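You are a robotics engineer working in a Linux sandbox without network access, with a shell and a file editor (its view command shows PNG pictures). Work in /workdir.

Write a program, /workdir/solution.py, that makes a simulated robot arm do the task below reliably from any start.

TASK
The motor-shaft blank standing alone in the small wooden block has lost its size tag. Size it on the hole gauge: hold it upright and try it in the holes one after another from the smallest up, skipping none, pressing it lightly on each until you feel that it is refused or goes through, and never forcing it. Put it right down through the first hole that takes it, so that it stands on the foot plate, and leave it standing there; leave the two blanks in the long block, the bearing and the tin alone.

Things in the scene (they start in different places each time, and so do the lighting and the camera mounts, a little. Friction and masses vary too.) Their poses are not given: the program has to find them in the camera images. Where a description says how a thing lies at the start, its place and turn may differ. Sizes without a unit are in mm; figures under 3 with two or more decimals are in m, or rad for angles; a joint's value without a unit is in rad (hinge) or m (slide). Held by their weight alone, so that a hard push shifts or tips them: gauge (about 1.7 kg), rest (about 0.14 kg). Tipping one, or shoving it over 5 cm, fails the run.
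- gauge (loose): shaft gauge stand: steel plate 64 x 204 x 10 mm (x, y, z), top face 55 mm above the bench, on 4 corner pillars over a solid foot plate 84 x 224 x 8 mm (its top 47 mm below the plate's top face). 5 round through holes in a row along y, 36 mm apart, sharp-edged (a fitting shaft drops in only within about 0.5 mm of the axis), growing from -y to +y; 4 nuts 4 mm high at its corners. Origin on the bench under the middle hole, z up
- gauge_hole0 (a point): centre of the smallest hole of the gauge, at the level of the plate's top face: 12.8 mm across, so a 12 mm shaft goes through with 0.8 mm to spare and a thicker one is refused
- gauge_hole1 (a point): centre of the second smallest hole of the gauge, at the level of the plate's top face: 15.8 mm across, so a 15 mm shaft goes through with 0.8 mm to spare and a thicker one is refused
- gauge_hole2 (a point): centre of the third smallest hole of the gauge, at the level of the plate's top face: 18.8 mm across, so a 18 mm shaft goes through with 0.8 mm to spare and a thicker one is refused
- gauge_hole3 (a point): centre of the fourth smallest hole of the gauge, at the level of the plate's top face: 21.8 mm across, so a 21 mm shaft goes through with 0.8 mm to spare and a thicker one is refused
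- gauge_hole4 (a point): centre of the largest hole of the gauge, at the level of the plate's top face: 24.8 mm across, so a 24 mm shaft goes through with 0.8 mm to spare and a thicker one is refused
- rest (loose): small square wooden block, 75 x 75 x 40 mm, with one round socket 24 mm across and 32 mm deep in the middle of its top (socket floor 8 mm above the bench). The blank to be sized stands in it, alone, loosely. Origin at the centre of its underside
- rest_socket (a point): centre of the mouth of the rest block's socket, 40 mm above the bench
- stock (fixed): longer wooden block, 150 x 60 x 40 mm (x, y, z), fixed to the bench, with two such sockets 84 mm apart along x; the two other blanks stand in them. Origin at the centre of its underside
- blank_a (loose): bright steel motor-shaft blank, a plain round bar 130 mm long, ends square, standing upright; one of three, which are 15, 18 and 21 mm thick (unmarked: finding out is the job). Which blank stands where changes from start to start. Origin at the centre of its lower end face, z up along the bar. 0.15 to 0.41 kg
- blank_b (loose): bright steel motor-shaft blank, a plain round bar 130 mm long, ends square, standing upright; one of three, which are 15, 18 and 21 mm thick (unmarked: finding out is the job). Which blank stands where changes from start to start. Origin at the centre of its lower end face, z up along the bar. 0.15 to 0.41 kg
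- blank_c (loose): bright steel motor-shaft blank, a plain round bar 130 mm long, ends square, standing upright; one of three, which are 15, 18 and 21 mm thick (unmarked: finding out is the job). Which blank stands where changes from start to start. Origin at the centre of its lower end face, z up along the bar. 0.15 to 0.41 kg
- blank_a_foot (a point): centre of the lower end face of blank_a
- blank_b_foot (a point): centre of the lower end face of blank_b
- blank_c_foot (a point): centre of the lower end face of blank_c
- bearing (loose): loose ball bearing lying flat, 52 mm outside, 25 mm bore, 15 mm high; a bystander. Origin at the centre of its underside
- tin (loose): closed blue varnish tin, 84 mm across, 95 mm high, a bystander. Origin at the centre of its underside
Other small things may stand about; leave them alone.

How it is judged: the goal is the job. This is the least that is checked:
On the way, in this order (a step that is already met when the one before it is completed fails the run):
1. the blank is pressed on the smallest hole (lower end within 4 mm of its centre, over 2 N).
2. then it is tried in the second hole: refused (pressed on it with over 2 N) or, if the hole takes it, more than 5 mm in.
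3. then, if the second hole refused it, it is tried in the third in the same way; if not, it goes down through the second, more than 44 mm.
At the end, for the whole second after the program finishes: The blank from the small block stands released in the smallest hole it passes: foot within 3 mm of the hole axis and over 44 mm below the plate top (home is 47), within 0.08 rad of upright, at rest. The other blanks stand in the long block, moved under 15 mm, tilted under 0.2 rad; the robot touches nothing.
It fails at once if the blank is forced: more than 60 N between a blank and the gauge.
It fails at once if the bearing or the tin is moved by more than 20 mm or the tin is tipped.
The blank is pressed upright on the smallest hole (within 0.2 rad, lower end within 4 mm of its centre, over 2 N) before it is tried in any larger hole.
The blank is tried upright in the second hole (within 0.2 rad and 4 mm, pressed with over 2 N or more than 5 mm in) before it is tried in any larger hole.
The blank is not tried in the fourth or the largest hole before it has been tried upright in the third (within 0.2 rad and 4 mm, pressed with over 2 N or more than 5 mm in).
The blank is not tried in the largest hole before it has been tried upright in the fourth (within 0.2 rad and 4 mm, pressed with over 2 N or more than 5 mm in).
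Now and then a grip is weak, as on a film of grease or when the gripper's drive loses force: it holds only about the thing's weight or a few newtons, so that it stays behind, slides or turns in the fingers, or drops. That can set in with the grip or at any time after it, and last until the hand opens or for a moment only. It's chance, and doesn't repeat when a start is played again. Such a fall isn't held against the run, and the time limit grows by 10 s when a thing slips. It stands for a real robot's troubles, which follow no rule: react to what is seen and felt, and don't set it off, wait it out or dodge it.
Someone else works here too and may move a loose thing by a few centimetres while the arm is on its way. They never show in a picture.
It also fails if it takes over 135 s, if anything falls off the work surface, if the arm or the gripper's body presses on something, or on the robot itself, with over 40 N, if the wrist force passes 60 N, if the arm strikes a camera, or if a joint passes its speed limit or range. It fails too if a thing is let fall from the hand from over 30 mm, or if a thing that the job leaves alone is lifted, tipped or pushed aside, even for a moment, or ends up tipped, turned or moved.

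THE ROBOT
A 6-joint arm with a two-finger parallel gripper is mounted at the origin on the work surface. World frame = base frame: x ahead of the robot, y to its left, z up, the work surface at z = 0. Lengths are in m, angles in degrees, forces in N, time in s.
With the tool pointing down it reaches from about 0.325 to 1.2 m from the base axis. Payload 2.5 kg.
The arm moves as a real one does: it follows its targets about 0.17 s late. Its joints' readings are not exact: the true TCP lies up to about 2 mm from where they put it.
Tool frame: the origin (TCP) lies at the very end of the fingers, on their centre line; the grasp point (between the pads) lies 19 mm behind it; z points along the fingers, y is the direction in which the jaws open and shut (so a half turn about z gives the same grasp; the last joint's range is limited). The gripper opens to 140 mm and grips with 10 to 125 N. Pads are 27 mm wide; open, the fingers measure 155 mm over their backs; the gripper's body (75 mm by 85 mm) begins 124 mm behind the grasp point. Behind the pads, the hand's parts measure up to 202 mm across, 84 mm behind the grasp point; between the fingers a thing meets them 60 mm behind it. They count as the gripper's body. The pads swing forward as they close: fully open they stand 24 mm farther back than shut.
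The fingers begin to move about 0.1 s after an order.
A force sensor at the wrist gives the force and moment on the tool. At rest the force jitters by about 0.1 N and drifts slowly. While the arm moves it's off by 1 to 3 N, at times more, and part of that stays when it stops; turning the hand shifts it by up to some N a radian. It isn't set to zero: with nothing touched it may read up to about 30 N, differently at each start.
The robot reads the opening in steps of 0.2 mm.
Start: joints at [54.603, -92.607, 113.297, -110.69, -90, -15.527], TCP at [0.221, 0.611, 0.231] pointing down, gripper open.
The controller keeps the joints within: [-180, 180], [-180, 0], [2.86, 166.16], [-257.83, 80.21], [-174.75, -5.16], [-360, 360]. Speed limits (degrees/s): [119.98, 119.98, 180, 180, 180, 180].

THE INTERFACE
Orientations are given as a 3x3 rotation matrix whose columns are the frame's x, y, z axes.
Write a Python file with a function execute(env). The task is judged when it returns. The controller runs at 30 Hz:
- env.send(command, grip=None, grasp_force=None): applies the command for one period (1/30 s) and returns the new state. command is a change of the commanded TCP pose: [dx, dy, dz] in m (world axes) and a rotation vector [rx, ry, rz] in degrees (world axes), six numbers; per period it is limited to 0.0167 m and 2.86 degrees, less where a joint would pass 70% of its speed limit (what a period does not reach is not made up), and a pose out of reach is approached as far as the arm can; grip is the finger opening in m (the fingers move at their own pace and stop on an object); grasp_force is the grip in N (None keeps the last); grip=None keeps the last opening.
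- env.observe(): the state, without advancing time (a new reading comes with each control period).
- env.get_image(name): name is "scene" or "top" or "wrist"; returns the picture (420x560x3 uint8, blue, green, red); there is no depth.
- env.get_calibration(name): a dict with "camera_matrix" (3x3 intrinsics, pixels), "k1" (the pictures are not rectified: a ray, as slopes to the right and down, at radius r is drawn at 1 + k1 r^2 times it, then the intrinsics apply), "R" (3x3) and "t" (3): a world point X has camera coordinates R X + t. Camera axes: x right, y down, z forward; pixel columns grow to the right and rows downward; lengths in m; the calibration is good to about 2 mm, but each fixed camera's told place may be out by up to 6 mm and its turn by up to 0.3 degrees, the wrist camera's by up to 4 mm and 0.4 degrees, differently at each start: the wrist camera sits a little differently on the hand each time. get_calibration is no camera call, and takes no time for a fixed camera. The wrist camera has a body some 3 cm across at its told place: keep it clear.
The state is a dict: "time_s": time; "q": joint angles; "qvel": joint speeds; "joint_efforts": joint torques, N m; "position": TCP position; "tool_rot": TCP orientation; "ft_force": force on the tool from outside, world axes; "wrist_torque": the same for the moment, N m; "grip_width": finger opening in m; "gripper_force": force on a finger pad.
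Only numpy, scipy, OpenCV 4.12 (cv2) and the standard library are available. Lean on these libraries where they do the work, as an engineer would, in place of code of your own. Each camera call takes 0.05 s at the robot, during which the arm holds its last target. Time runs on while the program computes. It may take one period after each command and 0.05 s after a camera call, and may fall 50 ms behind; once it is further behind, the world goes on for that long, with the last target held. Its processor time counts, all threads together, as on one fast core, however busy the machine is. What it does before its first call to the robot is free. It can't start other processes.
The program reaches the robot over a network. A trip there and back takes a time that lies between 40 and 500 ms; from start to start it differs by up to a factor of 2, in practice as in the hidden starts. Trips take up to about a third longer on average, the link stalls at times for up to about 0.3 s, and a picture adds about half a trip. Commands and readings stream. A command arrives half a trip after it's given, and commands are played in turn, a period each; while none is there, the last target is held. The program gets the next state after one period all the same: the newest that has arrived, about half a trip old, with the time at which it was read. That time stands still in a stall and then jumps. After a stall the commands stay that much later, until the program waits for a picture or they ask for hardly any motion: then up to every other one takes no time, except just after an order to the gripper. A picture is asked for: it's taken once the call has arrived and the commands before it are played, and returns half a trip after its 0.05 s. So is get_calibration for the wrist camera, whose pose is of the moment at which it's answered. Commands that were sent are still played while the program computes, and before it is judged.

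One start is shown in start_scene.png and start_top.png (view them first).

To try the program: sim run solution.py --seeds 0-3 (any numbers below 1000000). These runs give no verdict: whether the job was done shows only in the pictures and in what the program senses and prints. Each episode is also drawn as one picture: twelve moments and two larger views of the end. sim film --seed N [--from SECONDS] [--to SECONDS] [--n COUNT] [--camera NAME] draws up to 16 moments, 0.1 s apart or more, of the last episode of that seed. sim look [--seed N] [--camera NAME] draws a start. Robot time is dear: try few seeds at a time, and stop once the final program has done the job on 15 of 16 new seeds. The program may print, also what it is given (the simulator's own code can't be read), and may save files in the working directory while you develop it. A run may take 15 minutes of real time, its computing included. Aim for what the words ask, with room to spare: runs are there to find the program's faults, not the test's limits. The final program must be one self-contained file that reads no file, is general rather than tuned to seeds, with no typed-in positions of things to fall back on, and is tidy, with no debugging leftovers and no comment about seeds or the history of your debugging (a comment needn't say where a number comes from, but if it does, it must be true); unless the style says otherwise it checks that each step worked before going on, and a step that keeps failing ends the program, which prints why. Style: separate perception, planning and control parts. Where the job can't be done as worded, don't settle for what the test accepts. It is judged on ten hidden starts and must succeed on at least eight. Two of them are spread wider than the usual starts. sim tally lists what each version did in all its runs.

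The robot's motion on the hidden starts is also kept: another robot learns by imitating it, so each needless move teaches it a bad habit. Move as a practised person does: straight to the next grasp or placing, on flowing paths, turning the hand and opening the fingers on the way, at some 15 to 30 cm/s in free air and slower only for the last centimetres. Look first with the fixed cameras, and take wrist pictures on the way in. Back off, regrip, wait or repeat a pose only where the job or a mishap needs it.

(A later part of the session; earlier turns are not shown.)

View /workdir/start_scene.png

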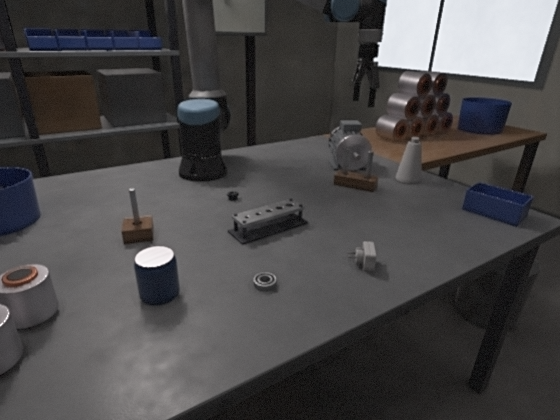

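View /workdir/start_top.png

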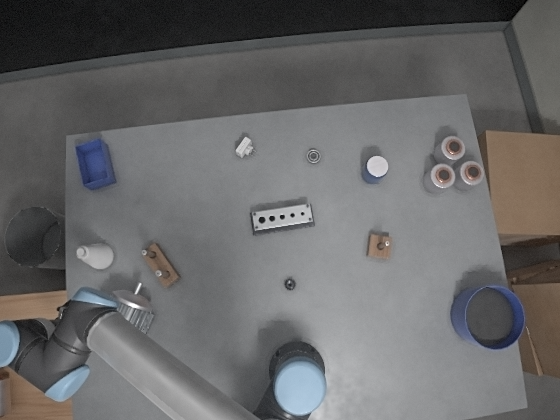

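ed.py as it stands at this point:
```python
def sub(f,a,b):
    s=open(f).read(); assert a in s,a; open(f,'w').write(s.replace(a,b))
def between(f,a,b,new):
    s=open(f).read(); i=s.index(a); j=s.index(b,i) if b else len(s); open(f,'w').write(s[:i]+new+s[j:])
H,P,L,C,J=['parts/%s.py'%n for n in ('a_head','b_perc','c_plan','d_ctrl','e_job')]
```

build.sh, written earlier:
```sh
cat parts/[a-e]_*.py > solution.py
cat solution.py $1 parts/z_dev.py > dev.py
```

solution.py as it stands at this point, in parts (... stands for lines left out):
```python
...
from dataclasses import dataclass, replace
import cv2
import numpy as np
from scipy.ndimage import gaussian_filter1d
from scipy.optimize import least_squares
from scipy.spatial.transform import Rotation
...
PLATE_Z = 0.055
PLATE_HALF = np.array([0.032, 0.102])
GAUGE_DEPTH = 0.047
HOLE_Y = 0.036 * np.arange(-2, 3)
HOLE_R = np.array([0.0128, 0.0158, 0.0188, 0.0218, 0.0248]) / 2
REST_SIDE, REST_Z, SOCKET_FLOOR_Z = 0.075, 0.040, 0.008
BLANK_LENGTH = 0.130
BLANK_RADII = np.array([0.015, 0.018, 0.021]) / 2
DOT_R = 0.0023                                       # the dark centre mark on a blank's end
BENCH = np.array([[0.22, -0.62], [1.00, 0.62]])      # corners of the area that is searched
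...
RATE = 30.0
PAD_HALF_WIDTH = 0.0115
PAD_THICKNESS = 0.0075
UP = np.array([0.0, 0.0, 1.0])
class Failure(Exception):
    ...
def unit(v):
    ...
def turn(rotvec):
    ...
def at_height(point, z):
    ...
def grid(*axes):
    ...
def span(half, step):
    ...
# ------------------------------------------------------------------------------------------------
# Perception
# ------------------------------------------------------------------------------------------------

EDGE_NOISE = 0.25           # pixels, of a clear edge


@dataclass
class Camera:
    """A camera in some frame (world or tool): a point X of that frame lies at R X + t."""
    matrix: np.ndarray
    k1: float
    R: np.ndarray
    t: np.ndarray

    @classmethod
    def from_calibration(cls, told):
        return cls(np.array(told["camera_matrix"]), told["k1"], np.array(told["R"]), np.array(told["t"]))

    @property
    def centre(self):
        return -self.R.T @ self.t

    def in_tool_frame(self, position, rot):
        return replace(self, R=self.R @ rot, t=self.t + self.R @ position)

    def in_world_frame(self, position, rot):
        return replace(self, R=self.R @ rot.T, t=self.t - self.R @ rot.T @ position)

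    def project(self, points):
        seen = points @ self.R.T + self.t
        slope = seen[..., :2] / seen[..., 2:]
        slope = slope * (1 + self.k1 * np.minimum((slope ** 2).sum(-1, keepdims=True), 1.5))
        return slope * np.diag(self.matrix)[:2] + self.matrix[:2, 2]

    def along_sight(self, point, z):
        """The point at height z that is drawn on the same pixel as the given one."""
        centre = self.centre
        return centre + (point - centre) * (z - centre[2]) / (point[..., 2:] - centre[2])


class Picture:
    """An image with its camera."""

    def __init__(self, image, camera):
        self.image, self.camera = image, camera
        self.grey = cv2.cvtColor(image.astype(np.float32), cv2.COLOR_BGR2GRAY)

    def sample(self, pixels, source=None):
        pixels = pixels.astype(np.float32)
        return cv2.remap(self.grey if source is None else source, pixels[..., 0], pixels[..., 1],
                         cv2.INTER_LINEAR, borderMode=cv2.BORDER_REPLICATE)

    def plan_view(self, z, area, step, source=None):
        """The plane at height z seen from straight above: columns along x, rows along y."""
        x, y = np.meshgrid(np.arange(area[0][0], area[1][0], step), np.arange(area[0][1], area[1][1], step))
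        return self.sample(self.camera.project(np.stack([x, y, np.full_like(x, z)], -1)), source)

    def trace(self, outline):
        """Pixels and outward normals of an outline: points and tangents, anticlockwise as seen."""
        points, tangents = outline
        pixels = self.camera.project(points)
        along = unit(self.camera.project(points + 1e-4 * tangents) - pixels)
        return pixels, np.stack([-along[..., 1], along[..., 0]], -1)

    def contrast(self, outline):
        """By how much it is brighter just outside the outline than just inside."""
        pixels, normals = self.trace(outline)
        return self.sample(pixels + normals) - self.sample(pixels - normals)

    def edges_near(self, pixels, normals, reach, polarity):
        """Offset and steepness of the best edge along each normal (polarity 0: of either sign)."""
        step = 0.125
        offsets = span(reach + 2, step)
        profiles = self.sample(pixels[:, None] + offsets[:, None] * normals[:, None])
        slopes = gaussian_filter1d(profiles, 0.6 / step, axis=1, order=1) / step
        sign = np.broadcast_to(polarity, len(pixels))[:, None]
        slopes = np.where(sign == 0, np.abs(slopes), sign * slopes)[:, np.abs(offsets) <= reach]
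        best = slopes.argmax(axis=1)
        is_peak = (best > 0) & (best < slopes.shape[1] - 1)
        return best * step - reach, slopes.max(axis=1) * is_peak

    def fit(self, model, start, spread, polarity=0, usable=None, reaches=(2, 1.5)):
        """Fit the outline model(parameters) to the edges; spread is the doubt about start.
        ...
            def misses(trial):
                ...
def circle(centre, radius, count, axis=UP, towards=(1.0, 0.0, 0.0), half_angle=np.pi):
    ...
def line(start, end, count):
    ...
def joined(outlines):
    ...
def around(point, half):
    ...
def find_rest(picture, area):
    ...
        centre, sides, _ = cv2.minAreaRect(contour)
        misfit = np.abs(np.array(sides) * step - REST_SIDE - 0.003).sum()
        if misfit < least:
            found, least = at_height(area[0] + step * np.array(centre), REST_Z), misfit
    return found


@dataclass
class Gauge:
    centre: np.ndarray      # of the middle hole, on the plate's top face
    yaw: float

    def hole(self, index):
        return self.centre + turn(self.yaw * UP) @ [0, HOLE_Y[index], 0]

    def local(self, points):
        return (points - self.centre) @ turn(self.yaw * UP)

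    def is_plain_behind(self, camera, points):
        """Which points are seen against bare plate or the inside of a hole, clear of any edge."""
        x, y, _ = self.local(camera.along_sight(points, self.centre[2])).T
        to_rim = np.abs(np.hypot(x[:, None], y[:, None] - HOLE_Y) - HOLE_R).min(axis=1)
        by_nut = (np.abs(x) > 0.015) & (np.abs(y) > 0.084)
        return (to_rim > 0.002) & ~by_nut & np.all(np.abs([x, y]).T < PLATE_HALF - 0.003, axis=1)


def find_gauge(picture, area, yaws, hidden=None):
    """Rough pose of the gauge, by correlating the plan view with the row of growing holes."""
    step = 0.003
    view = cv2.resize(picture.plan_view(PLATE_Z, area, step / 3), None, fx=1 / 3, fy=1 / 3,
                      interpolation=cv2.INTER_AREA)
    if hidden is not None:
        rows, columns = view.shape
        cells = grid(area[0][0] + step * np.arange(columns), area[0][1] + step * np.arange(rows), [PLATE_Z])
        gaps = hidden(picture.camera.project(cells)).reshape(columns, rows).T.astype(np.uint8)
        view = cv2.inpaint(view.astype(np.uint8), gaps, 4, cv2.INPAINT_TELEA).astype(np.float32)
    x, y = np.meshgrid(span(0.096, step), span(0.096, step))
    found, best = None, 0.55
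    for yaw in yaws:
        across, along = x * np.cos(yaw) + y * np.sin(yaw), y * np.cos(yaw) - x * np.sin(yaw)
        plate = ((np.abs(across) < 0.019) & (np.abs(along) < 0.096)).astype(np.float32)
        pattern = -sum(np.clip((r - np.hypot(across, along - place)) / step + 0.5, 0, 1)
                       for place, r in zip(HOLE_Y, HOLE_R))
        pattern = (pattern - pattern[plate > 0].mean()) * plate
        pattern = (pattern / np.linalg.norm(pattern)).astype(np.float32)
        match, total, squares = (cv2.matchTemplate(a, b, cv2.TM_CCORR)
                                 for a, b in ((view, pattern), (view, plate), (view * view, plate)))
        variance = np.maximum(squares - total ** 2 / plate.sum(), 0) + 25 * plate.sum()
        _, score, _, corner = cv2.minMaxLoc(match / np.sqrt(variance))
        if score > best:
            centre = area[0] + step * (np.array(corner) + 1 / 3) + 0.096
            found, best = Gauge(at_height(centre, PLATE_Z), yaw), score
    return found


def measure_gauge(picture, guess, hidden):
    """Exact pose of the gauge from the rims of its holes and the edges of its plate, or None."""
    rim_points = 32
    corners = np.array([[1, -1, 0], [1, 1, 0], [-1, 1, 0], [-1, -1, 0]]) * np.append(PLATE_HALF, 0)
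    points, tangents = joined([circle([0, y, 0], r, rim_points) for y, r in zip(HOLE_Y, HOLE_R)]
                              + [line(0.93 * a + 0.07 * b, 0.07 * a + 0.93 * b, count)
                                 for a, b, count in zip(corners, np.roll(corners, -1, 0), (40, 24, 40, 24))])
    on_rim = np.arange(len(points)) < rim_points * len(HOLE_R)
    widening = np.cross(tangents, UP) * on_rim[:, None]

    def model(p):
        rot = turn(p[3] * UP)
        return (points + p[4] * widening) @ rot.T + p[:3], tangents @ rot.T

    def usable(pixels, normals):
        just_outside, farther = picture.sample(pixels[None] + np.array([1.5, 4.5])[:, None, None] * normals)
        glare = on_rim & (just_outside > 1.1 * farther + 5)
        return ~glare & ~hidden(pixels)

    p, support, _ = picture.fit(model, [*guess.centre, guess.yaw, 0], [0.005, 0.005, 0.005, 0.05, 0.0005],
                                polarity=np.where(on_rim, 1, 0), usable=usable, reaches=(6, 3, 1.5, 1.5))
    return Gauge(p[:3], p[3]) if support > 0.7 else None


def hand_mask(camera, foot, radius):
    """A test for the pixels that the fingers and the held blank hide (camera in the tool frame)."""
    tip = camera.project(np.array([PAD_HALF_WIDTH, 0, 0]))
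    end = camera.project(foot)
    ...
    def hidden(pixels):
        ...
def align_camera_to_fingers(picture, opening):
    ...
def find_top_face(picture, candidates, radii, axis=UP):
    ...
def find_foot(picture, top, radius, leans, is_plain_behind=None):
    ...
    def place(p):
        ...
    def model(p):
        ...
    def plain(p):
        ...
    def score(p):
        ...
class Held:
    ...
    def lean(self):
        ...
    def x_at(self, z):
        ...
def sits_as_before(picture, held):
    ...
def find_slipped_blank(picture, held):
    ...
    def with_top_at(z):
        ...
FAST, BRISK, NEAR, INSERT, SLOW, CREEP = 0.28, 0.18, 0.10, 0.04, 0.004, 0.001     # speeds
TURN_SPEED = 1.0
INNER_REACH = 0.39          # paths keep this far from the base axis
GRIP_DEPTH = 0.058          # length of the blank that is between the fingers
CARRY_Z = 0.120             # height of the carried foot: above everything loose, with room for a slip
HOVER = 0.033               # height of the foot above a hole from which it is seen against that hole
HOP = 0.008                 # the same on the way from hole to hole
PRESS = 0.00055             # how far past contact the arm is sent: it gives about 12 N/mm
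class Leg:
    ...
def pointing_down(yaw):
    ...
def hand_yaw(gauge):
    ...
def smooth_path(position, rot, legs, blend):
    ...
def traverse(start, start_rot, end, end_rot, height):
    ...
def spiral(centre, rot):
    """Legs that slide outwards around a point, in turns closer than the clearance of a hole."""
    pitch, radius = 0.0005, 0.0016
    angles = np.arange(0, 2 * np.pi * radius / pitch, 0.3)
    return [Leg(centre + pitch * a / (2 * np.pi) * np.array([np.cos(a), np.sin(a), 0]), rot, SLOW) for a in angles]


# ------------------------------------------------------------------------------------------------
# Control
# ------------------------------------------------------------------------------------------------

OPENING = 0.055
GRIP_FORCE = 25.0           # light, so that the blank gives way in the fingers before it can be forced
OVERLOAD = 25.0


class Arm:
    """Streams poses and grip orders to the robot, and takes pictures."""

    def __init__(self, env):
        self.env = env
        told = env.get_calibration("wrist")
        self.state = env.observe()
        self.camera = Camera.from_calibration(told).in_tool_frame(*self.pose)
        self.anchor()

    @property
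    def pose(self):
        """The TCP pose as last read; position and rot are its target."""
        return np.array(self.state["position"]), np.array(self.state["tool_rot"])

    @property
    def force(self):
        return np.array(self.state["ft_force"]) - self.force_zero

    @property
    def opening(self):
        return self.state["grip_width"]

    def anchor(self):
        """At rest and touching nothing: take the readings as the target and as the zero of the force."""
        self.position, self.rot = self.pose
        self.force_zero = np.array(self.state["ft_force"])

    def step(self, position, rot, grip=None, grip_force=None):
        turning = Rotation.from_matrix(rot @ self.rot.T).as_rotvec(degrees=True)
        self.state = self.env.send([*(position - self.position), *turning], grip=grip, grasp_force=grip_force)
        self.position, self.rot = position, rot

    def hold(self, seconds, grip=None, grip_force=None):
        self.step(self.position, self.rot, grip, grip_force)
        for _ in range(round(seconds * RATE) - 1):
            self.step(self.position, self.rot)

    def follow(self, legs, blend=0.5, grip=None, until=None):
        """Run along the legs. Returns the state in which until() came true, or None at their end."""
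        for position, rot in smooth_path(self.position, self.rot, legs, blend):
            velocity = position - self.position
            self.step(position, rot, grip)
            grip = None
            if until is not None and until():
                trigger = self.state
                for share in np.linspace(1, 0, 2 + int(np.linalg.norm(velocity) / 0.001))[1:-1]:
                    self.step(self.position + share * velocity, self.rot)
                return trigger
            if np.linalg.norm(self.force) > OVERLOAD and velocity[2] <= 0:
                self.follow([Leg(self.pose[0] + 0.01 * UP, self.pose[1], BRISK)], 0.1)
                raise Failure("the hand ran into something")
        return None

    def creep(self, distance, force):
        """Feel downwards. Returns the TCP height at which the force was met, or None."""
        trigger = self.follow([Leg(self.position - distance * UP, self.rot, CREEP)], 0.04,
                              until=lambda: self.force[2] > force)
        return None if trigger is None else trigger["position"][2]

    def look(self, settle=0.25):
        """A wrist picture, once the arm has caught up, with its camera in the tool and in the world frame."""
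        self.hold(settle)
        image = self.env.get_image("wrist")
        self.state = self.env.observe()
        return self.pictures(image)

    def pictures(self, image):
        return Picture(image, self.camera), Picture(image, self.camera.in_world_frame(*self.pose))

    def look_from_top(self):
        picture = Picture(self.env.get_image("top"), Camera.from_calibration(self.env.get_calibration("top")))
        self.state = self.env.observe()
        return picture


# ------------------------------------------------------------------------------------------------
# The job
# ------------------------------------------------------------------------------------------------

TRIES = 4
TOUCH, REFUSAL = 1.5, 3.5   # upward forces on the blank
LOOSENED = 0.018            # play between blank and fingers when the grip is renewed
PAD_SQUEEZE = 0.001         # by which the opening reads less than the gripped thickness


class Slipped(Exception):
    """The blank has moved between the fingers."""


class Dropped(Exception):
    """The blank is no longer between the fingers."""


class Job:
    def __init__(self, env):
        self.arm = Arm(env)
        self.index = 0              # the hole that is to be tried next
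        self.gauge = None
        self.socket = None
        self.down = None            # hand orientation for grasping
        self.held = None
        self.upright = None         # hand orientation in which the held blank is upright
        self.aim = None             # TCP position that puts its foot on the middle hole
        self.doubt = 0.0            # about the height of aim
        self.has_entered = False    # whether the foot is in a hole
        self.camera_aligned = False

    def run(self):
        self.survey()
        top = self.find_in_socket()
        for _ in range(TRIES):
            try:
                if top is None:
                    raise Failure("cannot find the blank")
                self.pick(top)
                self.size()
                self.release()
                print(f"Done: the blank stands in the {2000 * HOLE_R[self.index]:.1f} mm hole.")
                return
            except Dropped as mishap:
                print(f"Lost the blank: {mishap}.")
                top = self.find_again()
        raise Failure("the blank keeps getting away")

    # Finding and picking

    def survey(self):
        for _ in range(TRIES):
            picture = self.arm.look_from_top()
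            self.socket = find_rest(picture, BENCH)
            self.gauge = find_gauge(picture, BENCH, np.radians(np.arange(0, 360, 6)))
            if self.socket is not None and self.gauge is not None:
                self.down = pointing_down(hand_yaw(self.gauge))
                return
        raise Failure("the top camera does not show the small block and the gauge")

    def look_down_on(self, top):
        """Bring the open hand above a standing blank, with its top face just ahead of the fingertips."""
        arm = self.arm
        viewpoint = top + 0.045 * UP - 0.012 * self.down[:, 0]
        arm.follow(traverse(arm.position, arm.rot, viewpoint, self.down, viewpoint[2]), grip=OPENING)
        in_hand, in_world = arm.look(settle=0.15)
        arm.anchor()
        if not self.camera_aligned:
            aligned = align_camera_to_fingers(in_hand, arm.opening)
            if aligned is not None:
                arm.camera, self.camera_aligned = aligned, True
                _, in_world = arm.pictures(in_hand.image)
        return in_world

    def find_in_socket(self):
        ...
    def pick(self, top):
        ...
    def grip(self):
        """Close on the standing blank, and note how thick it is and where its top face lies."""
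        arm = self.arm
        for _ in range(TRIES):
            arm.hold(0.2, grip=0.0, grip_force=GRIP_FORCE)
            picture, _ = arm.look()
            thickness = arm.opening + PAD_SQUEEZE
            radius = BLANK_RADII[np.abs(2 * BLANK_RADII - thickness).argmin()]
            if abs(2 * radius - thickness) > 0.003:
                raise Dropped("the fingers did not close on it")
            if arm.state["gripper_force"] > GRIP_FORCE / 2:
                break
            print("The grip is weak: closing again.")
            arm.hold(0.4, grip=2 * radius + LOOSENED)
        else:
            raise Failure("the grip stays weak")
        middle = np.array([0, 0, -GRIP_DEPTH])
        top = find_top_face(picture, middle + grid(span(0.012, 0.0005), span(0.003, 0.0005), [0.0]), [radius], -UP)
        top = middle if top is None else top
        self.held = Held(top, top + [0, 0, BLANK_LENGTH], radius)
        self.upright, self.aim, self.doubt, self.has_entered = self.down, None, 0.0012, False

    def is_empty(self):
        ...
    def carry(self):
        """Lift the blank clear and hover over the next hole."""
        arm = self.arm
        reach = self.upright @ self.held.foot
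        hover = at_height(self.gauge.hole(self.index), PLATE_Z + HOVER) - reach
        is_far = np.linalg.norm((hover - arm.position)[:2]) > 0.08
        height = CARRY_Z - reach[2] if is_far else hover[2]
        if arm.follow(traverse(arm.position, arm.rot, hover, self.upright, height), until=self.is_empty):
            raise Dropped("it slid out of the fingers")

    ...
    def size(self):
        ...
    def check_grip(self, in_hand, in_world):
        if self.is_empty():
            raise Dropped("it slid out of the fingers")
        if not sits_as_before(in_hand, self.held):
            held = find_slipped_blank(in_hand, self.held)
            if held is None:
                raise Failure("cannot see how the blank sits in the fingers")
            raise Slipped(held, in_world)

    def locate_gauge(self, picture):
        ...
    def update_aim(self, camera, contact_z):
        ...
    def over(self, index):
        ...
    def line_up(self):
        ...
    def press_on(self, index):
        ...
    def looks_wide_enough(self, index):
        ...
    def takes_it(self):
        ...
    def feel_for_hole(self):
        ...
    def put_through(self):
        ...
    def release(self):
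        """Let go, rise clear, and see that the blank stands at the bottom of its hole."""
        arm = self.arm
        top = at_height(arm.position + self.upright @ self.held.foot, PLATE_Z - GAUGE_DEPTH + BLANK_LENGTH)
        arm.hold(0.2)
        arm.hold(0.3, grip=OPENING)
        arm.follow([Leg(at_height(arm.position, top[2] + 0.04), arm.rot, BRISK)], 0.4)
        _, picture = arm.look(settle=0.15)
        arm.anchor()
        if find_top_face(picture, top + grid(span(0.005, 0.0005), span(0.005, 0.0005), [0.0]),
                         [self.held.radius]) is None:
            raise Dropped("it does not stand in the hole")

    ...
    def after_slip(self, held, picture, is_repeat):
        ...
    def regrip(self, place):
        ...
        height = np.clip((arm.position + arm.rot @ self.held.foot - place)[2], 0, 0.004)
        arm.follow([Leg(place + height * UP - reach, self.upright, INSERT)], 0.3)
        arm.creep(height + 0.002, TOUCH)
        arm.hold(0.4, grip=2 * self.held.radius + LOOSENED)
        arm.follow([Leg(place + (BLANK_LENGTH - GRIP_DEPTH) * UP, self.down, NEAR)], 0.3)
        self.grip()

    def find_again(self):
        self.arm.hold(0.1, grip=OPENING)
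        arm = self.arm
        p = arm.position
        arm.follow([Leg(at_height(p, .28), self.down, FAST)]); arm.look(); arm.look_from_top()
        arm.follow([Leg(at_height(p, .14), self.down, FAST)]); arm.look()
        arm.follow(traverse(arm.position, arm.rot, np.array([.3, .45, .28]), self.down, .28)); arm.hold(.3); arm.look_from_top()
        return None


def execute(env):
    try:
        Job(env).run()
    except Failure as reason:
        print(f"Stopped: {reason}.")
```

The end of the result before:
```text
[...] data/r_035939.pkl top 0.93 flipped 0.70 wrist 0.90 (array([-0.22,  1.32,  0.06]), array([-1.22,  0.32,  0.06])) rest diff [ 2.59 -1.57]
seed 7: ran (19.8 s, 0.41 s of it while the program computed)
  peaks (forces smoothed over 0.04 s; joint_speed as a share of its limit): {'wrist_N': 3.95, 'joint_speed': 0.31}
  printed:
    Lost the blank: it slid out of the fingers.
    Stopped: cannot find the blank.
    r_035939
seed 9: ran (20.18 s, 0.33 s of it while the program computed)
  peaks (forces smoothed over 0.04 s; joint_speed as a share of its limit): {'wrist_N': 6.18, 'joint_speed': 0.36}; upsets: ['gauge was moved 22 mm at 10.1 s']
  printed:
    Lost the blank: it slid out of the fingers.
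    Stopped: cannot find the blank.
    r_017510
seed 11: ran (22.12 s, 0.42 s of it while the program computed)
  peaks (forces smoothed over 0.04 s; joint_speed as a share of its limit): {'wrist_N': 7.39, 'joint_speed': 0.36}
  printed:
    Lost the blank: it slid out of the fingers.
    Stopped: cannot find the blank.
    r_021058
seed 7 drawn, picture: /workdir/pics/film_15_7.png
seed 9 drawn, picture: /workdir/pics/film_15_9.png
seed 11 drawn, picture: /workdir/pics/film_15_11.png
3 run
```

```bash
cd /workdir; python3 -c "
import pickle,cv2,numpy as np
T=[]
for f in ('r_035939','r_017510','r_021058'):
    d=pickle.load(open('data/%s.pkl'%f,'rb')); T.append(np.hstack([d['pics'][k][1] for k in (3,4,6)]))
cv2.imwrite('v.png',np.vstack(T))"; sim tally | tail -2
```

View /workdir/v.png

```text
version 5, dev.py: 3 runs, on seeds 7,9,11; peak wrist force 7 N, highest fall 98 mm, largest shift of a thing to be left alone 0 mm
The program as it stands hasn't run.
```

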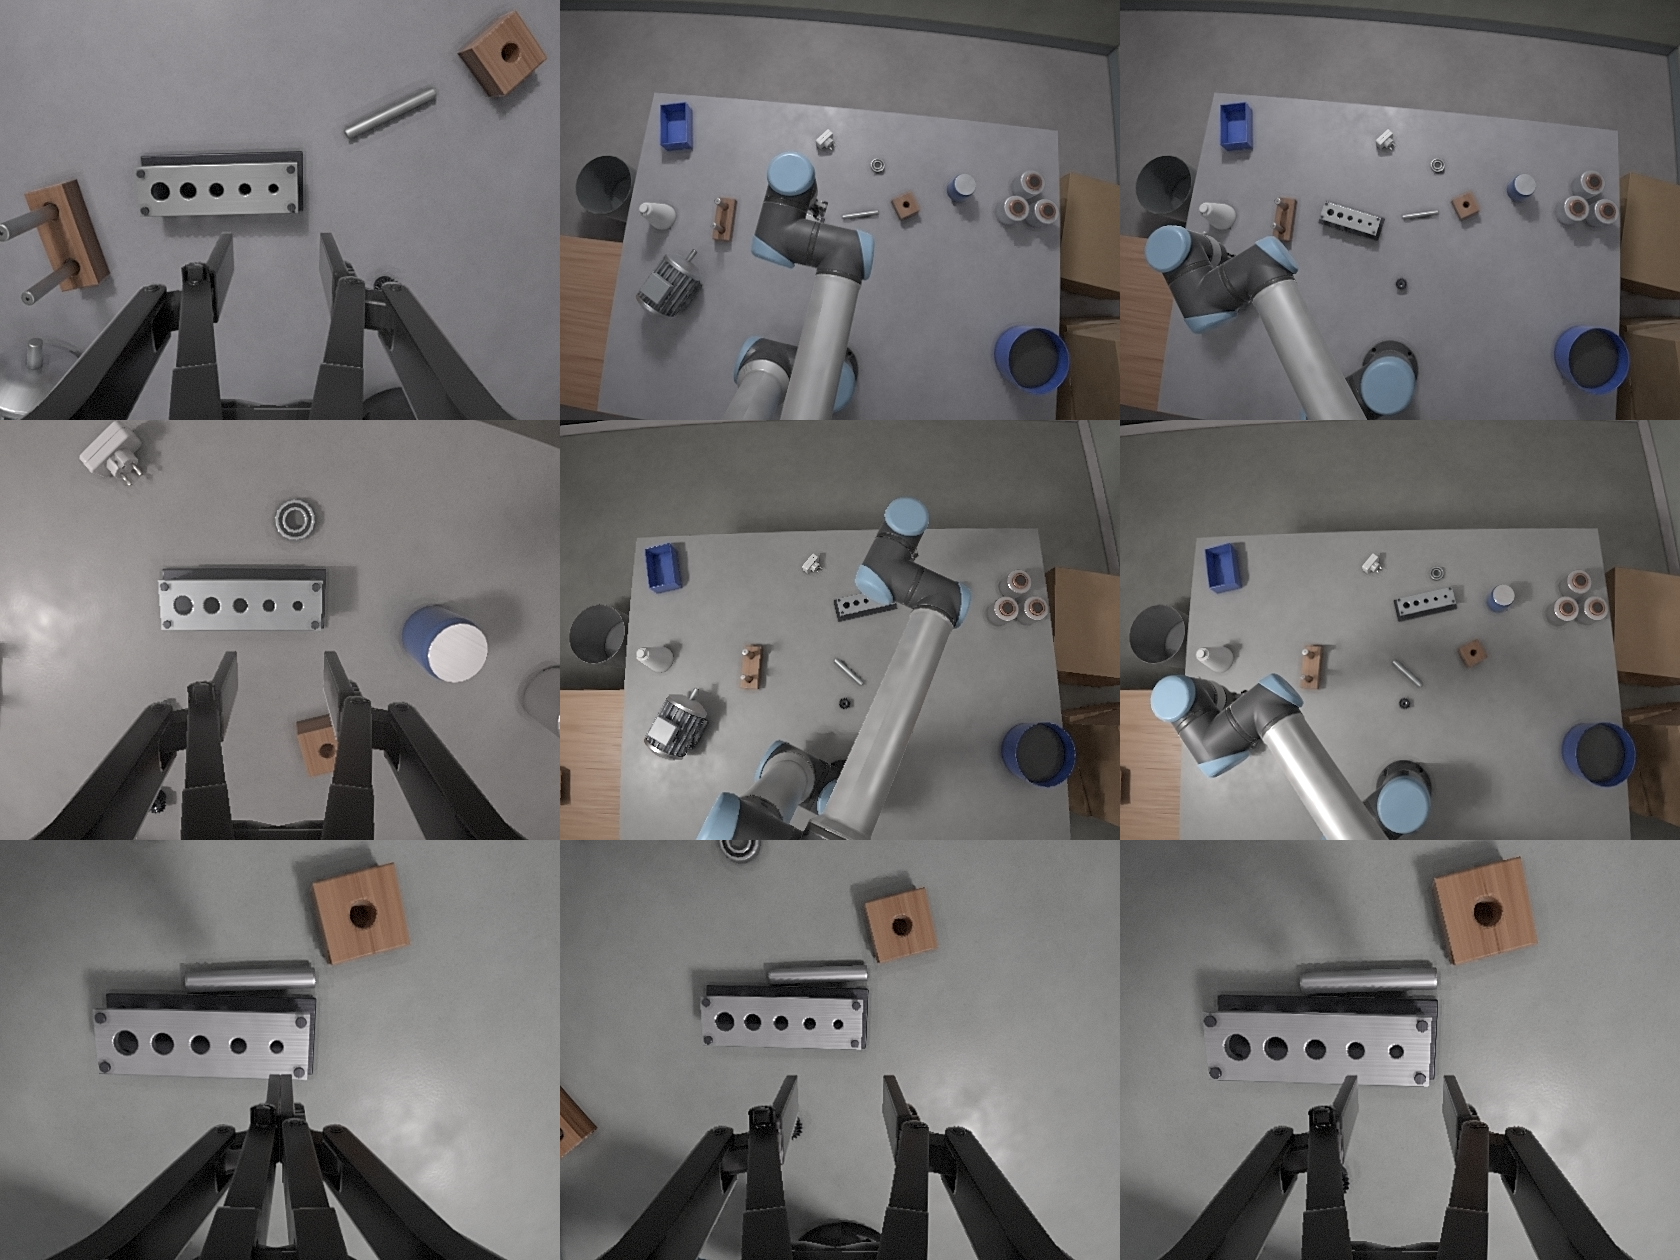

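```bash
cd /workdir; python3 - <<'E'
from ed import *
s=open(P).read()
s+='''@dataclass
class Lying:
    """A blank that lies on the bench."""
    centre: np.ndarray
    yaw: float

    @property
    def axis(self):
        return np.array([np.cos(self.yaw), np.sin(self.yaw), 0.0])


def find_lying_blank(before, now, radius, is_explained):
    """Rough pose of a fallen blank: the bar by which two top pictures differ, or None."""
    step = 0.003
    change = np.minimum(np.abs(cv2.GaussianBlur(now.grey - before.grey, (0, 0), 0.7)), 25)
    view = now.plan_view(radius, BENCH, step, change)
    rows, columns = view.shape
    cells = grid(BENCH[0][0] + step * np.arange(columns), BENCH[0][1] + step * np.arange(rows), [radius])
    view[is_explained(cells).reshape(columns, rows).T] = 0
    x, y = np.meshgrid(span(0.09, step), span(0.09, step))
    found, best = None, 5.0
    for yaw in np.radians(np.arange(0, 180, 4)):
        along, across = np.abs([x * np.cos(yaw) + y * np.sin(yaw), y * np.cos(yaw) - x * np.sin(yaw)])
        bar = (along < BLANK_LENGTH / 2) & (across < radius)
        surround = (along < 0.085) & (across < 0.035) & ~bar
        _, score, _, place = cv2.minMaxLoc(cv2.filter2D(view, -1, bar / bar.sum() - surround / surround.sum()))
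        if score > best:
            found, best = Lying(at_height(BENCH[0] + step * np.array(place), radius), yaw), score
    return found


def measure_lying_blank(picture, guess, radius):
    """Exact pose of a fallen blank from its outline in a picture from above, or None."""
    half = BLANK_LENGTH / 2
    points, tangents = joined([line([0.004 - half, -radius, 0], [half - 0.004, -radius, 0], 24),
                               line([half, -0.7 * radius, 0], [half, 0.7 * radius, 0], 12),
                               line([half - 0.004, radius, 0], [0.004 - half, radius, 0], 24),
                               line([-half, 0.7 * radius, 0], [-half, -0.7 * radius, 0], 12)])

    def model(p):
        rot = turn(p[2] * UP)
        return points @ rot.T + at_height(p, radius), tangents @ rot.T

    shifts = grid(span(0.024, 0.001), span(0.024, 0.001), [0.0])
    start, best = None, 0.0
    for yaw in guess.yaw + span(0.14, 0.02):
        outline, along = model([*guess.centre[:2], yaw])
        scores = np.minimum(np.abs(picture.contrast((outline + shifts[:, None], along))), 25).mean(axis=1)
        if scores.max() > best:
            start, best = [*(guess.centre + shifts[scores.argmax()])[:2], yaw], scores.max()
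    p, support, _ = picture.fit(model, start, [0.002, 0.002, 0.02])
    return Lying(at_height(p, radius), p[2]) if support > 0.5 and best > 11 else None


def find_obstacles(picture, gauge, socket, lying):
    """Points on whatever stands on the bench: the gauge, coloured things (tall) and other marks (low)."""
    step = 0.004
    view = picture.plan_view(0.02, BENCH, step, picture.image)
    _, saturation, value = cv2.split(cv2.cvtColor(cv2.GaussianBlur(view, (0, 0), 1), cv2.COLOR_BGR2HSV))
    cells = grid(BENCH[0][0] + step * np.arange(view.shape[1]), BENCH[0][1] + step * np.arange(view.shape[0]), [0.0])
    offsets = (cells - lying.centre) @ turn(lying.yaw * UP)
    is_blank = (np.abs(offsets[:, 0]) < 0.085) & (np.abs(offsets[:, 1]) < 0.025)
    is_mark = (cv2.absdiff(value, cv2.medianBlur(value, 31)) > 45).T.ravel() & ~is_blank & ~gauge.covers(cells, 0.025)
    is_coloured = (saturation > 75).T.ravel() & ~gauge.covers(cells, 0.025)
    by_socket = np.linalg.norm((cells - socket)[:, :2], axis=1) < 0.075
    heights = np.select([gauge.covers(cells, 0.0), gauge.covers(cells, 0.01), is_coloured & by_socket,
                         is_coloured, is_mark], [0.06, 0.01, REST_Z, 0.14, 0.03])
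    return np.concatenate([cells[heights >= z] + z * UP for z in np.arange(0.005, 0.14, 0.01)])


'''
open(P,'w').write(s)
sub(P,'    def is_plain_behind(','''    def covers(self, points, margin):
        return np.all(np.abs(self.local(points)[:, :2]) < PLATE_HALF + margin, axis=1)

    def is_plain_behind(''')
s=open(L).read()
s+='''def hand_fits(position, rot, obstacles):
    """Whether the arm reaches a pose, with the half-open hand and its camera clear of the obstacles."""
    x, y, z = ((obstacles - position) @ rot).T
    pads = (z < 0.002) & (z > -0.06) & (np.abs(x) < 0.016) & (np.abs(y) < SIDE_OPENING / 2 + 0.01)
    links = (z <= -0.06) & (z > -0.143) & (np.abs(x) < 0.025) & (np.abs(y) < 0.075)
    body = (z <= -0.143) & (z > -0.35) & (x > -0.05) & (x < 0.11) & (np.abs(y) < 0.055)
    wrist = position - 0.33 * rot[:, 2]
    return INNER_REACH - 0.03 < np.linalg.norm(wrist[:2]) < 1.05 and not np.any(pads | links | body)


def plan_standing_up(lying, obstacles, hand_rot):
    """How to stand a fallen blank up where it lies: poses for gripping it aslant and for setting it down.

    A quarter turn about the jaws' direction brings the end that the fingers point to down. None if there is no room.
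    """
    plans = []
    for yaw in (lying.yaw, lying.yaw + np.pi):
        forward = turn(yaw * UP)[:, 0]
        for slant, offset in grid([0.7, 0.5], [0.0, -0.02, 0.02]):
            take_rot = pointing_down(yaw) @ turn([0, slant, 0])
            take = at_height(lying.centre + (offset + 0.01) * forward, 0.003 + 0.0135 * np.sin(slant))
            if not hand_fits(take, take_rot, obstacles):
                continue
            foot = take_rot.T @ (lying.centre + BLANK_LENGTH / 2 * forward - take)
            for swing in np.radians(np.arange(-120, 121, 30)):
                put_rot = pointing_down(yaw + swing) @ turn([0, slant - np.pi / 2, 0])
                put = at_height(lying.centre, 0) - put_rot @ foot
                if hand_fits(put, put_rot, obstacles):
                    effort = abs(swing) + Rotation.from_matrix(take_rot @ hand_rot.T).magnitude() \\
                        + 100 * abs(offset) - 5 * slant
                    plans.append((effort, (take, take_rot, put, put_rot)))
    return min(plans, key=lambda plan: plan[0])[1] if plans else None


'''
open(L,'w').write(s)
sub(L,'PRESS =','SIDE_OPENING = 0.040        # jaw opening around a fallen blank\nPRESS =')
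between(J,'    def find_again','def execute','''    def find_again(self, lost_at):
        """The top of the lost blank, standing where it slipped out or stood up after a fall, or None."""
        self.arm.hold(0.3, grip=OPENING)
        searches = [self.find_fallen]
        for search, place in ((self.find_on_gauge, self.gauge.hole(self.index)), (self.find_in_socket, self.socket)):
            is_near = np.linalg.norm((lost_at - place)[:2]) < 0.05
            searches.insert(0 if is_near else len(searches), search)
        return next((top for top in (search() for search in searches) if top is not None), None)

    def find_on_gauge(self):
        """The top of a blank that stands in a hole or on the plate, or None."""
        on_plate = at_height(self.gauge.hole(self.index), PLATE_Z + BLANK_LENGTH)
        picture = self.look_down_on(on_plate)
        near_axis = grid(span(0.004, 0.0005), span(0.004, 0.0005), [BLANK_LENGTH - GAUGE_DEPTH])
        top = find_top_face(picture, np.concatenate([self.gauge.hole(index) + near_axis
                                                     for index in range(len(HOLE_R))]), BLANK_RADII)
        if top is None:
            top = find_top_face(picture, on_plate + grid(span(0.04, 0.0006), span(0.04, 0.0006), [0.0]), BLANK_RADII)
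        return top

    def find_fallen(self):
        """Find a blank that lies on the bench and stand it up. Returns its top, or None if none lies there."""
        if self.held is None:
            return None
        arm, radius = self.arm, self.held.radius
        old_gauge, old_socket = self.surveyed
        before = self.overview
        arm.follow(traverse(arm.position, arm.rot, *self.out_of_view, SWING_Z))
        arm.hold(0.2)
        self.survey()

        def is_explained(points):
            return old_gauge.covers(points, 0.012) | self.gauge.covers(points, 0.012) | np.any(
                [np.linalg.norm((points - socket)[:, :2], axis=1) < 0.05 for socket in (old_socket, self.socket)], 0)

        guess = find_lying_blank(before, self.overview, radius, is_explained)
        overview, self.overview, self.surveyed = self.overview, before, (old_gauge, old_socket)
        if guess is None:
            return None
        lying = measure_lying_blank(self.look_down_on(at_height(guess.centre, BLANK_LENGTH)), guess, radius)
        if lying is None:
            return None
        plan = plan_standing_up(lying, find_obstacles(overview, self.gauge, self.socket, lying), arm.rot)
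        if plan is None:
            raise Failure("the fallen blank lies where the fingers cannot get at it")
        self.stand_up(*plan)
        top = at_height(lying.centre, BLANK_LENGTH)
        top = find_top_face(self.look_down_on(top), top + grid(span(0.015, 0.0005), span(0.015, 0.0005), [0.0]), [radius])
        if top is None:
            raise Dropped("it did not stay standing", arm.position)
        return top

    def stand_up(self, take, take_rot, put, put_rot):
        arm = self.arm
        arm.follow([Leg(at_height(take, arm.position[2]), take_rot, BRISK), Leg(take + 0.03 * UP, take_rot, BRISK),
                    Leg(take, take_rot, INSERT)], grip=SIDE_OPENING)
        arm.hold(0.2, grip=0.0, grip_force=3 * GRIP_FORCE)
        arm.look()
        arm.follow([Leg(at_height(take, SWING_Z), take_rot, BRISK), Leg(at_height(put, SWING_Z), put_rot, BRISK),
                    Leg(put + 0.006 * UP, put_rot, NEAR)], until=self.is_empty)
        arm.look()
        arm.anchor()
        if self.is_empty():
            raise Dropped("it got away while being stood up", arm.position)
        if arm.creep(0.014, TOUCH) is None:
            raise Failure("the blank does not reach the bench")
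        arm.follow([Leg(at_height(arm.position, arm.pose[0][2]), put_rot, SLOW)], 0.1)
        arm.hold(0.4, grip=SIDE_OPENING)
        clear = arm.position - 0.06 * put_rot[:, 2]
        arm.follow([Leg(clear, put_rot, NEAR), Leg(at_height(clear, SWING_Z), put_rot, BRISK)], 0.4)


''')
sub(L,'HOVER =','SWING_Z = 0.200             # height of the TCP at which the hand is tilted\nHOVER =')
between(J,'    def run(self)','    def look_down_on','''    def run(self):
        self.survey()
        lost_at = None
        for _ in range(TRIES):
            try:
                top = self.find_in_socket() if lost_at is None else self.find_again(lost_at)
                if top is None:
                    raise Failure("cannot find the blank")
                self.pick(top)
                self.size()
                self.release()
                print(f"Done: the blank stands in the {2000 * HOLE_R[self.index]:.1f} mm hole.")
                return
            except Dropped as mishap:
                reason, lost_at = mishap.args
                print(f"Lost the blank: {reason}.")
        raise Failure("the blank keeps getting away")

    # Finding and picking

    def survey(self):
        """Find the small block and the gauge with the top camera, and return its picture."""
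        for _ in range(TRIES):
            picture = self.arm.look_from_top()
            self.socket = find_rest(picture, BENCH)
            self.gauge = find_gauge(picture, BENCH, np.radians(np.arange(0, 360, 6)))
            if self.socket is not None and self.gauge is not None:
                self.down = pointing_down(hand_yaw(self.gauge))
                return picture
        raise Failure("the top camera does not show the small block and the gauge")

''')
sub(J,'        self.survey()\n        lost_at','        self.first_view = self.survey(), self.gauge, self.socket\n        lost_at')
sub(J,'''        old_gauge, old_socket = self.surveyed
        before = self.overview
''','''        before, old_gauge, old_socket = self.first_view
''')
sub(J,'''        self.survey()

''','''        now = self.survey()

''')
sub(J,'''before, self.overview, radius, is_explained)
        overview, self.overview, self.surveyed = self.overview, before, (old_gauge, old_socket)
''','''before, now, radius, is_explained)
''')
sub(J,'find_obstacles(overview,','find_obstacles(now,')
sub(J,'        self.gauge = None\n','''        self.out_of_view = self.arm.pose    # from which the arm hides nothing from the top camera
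        self.first_view = None      # the first top picture, with the gauge and the socket as it shows them
        self.gauge = None
''')
sub(J,'Dropped("the fingers did not close on it")','Dropped("the fingers did not close on it", arm.position)')
sub(J,'Dropped("it does not stand in the hole")','Dropped("it does not stand in the hole", arm.position)')
sub(J,'''        if arm.follow(traverse(arm.position, arm.rot, hover, self.upright, height), until=self.is_empty):
            raise Dropped("it slid out of the fingers")''','''        lost = arm.follow(traverse(arm.position, arm.rot, hover, self.upright, height), until=self.is_empty)
        if lost is not None:
            raise Dropped("it slid out of the fingers", lost["position"])''')
sub(J,'Dropped("it slid out of the fingers")','Dropped("it slid out of the fingers", self.arm.position)')
sub(J,'"""The blank is no longer between the fingers."""','"""The blank is no longer between the fingers. Arguments: why, and where the hand was."""')
sub(J,'"""The blank has moved between the fingers."""','"""The blank has moved between the fingers. Arguments: how it sits now, and the picture that shows it."""')
E
cat > t4.py <<'E'
exec(open('t2.py').read())
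T=[]
for f in ('r_035939','r_017510','r_021058'):
    d,cam=load('data/%s.pkl'%f); c=Camera.from_calibration(d['cal']['top'][0]); a=Picture(d['pics'][0][1],c); b=Picture(d['pics'][-1][1],c)
    Y=np.radians(np.arange(0,360,6)); g0,g1=find_gauge(a,BENCH,Y),find_gauge(b,BENCH,Y); s0=find_rest(a,BENCH)
    r={'r_035939':.0075,'r_017510':.009,'r_021058':.0105}[f]
    t=time.time(); l=find_lying_blank(a,b,r,lambda p:g0.covers(p,.012)|g1.covers(p,.012)|(np.linalg.norm((p-s0)[:,:2],axis=1)<.05)|(p[:,1]>.22)); print(l,time.time()-t)
    _,im,s,_=d['pics'][-4]; w=Picture(im,cam.in_world_frame(s['position'],s['tool_rot'])); m=l and measure_lying_blank(w,l,r); print(m,time.time()-t)
    m=m or l; im=b.image.copy()
    if m:
        ob=find_obstacles(b,g1,s0,m); pl=plan_standing_up(m,ob,s['tool_rot']); print(pl and (pl[0],pl[1][:,2],pl[2],pl[3][:,2]),len(ob),time.time()-t)
        for q in c.project(ob[ob[:,2]<.01]): im[int(np.clip(q[1],0,419)),int(np.clip(q[0],0,559))]=(0,255,0)
        cv2.line(im,*[tuple(int(v) for v in c.project(m.centre+k*.065*m.axis)) for k in (1,-1)],(0,0,255))
    T.append(im)
cv2.imwrite('v.png',np.hstack(T))
E
sh build.sh parts/y_drop.py; python3 t4.py
```

View /workdir/v.png

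```text
Lying(centre=array([ 0.53, -0.06,  0.01]), yaw=np.float64(1.8151424220741028)) 0.16503190994262695
Lying(centre=array([ 0.53, -0.05,  0.01]), yaw=np.float64(1.8198022546481232)) 0.4544804096221924
(array([ 0.54, -0.06,  0.01]), array([ 0.16, -0.62, -0.76]), array([ 0.53, -0.06,  0.05]), array([-0.19,  0.74, -0.64])) 13498 0.49048829078674316
Lying(centre=array([0.32, 0.21, 0.01]), yaw=np.float64(0.0)) 0.1687171459197998
None 0.47081661224365234
(array([0.31, 0.21, 0.01]), array([-0.64,  0.  , -0.76]), array([0.32, 0.22, 0.06]), array([ 0.38, -0.66, -0.64])) 14433 0.49706125259399414
Lying(centre=array([ 0.48, -0.13,  0.01]), yaw=np.float64(1.2566370614359172)) 0.16823554039001465
Lying(centre=array([ 0.49, -0.13,  0.01]), yaw=np.float64(1.28743451833065)) 0.46587491035461426
None 16296 0.48114776611328125
```

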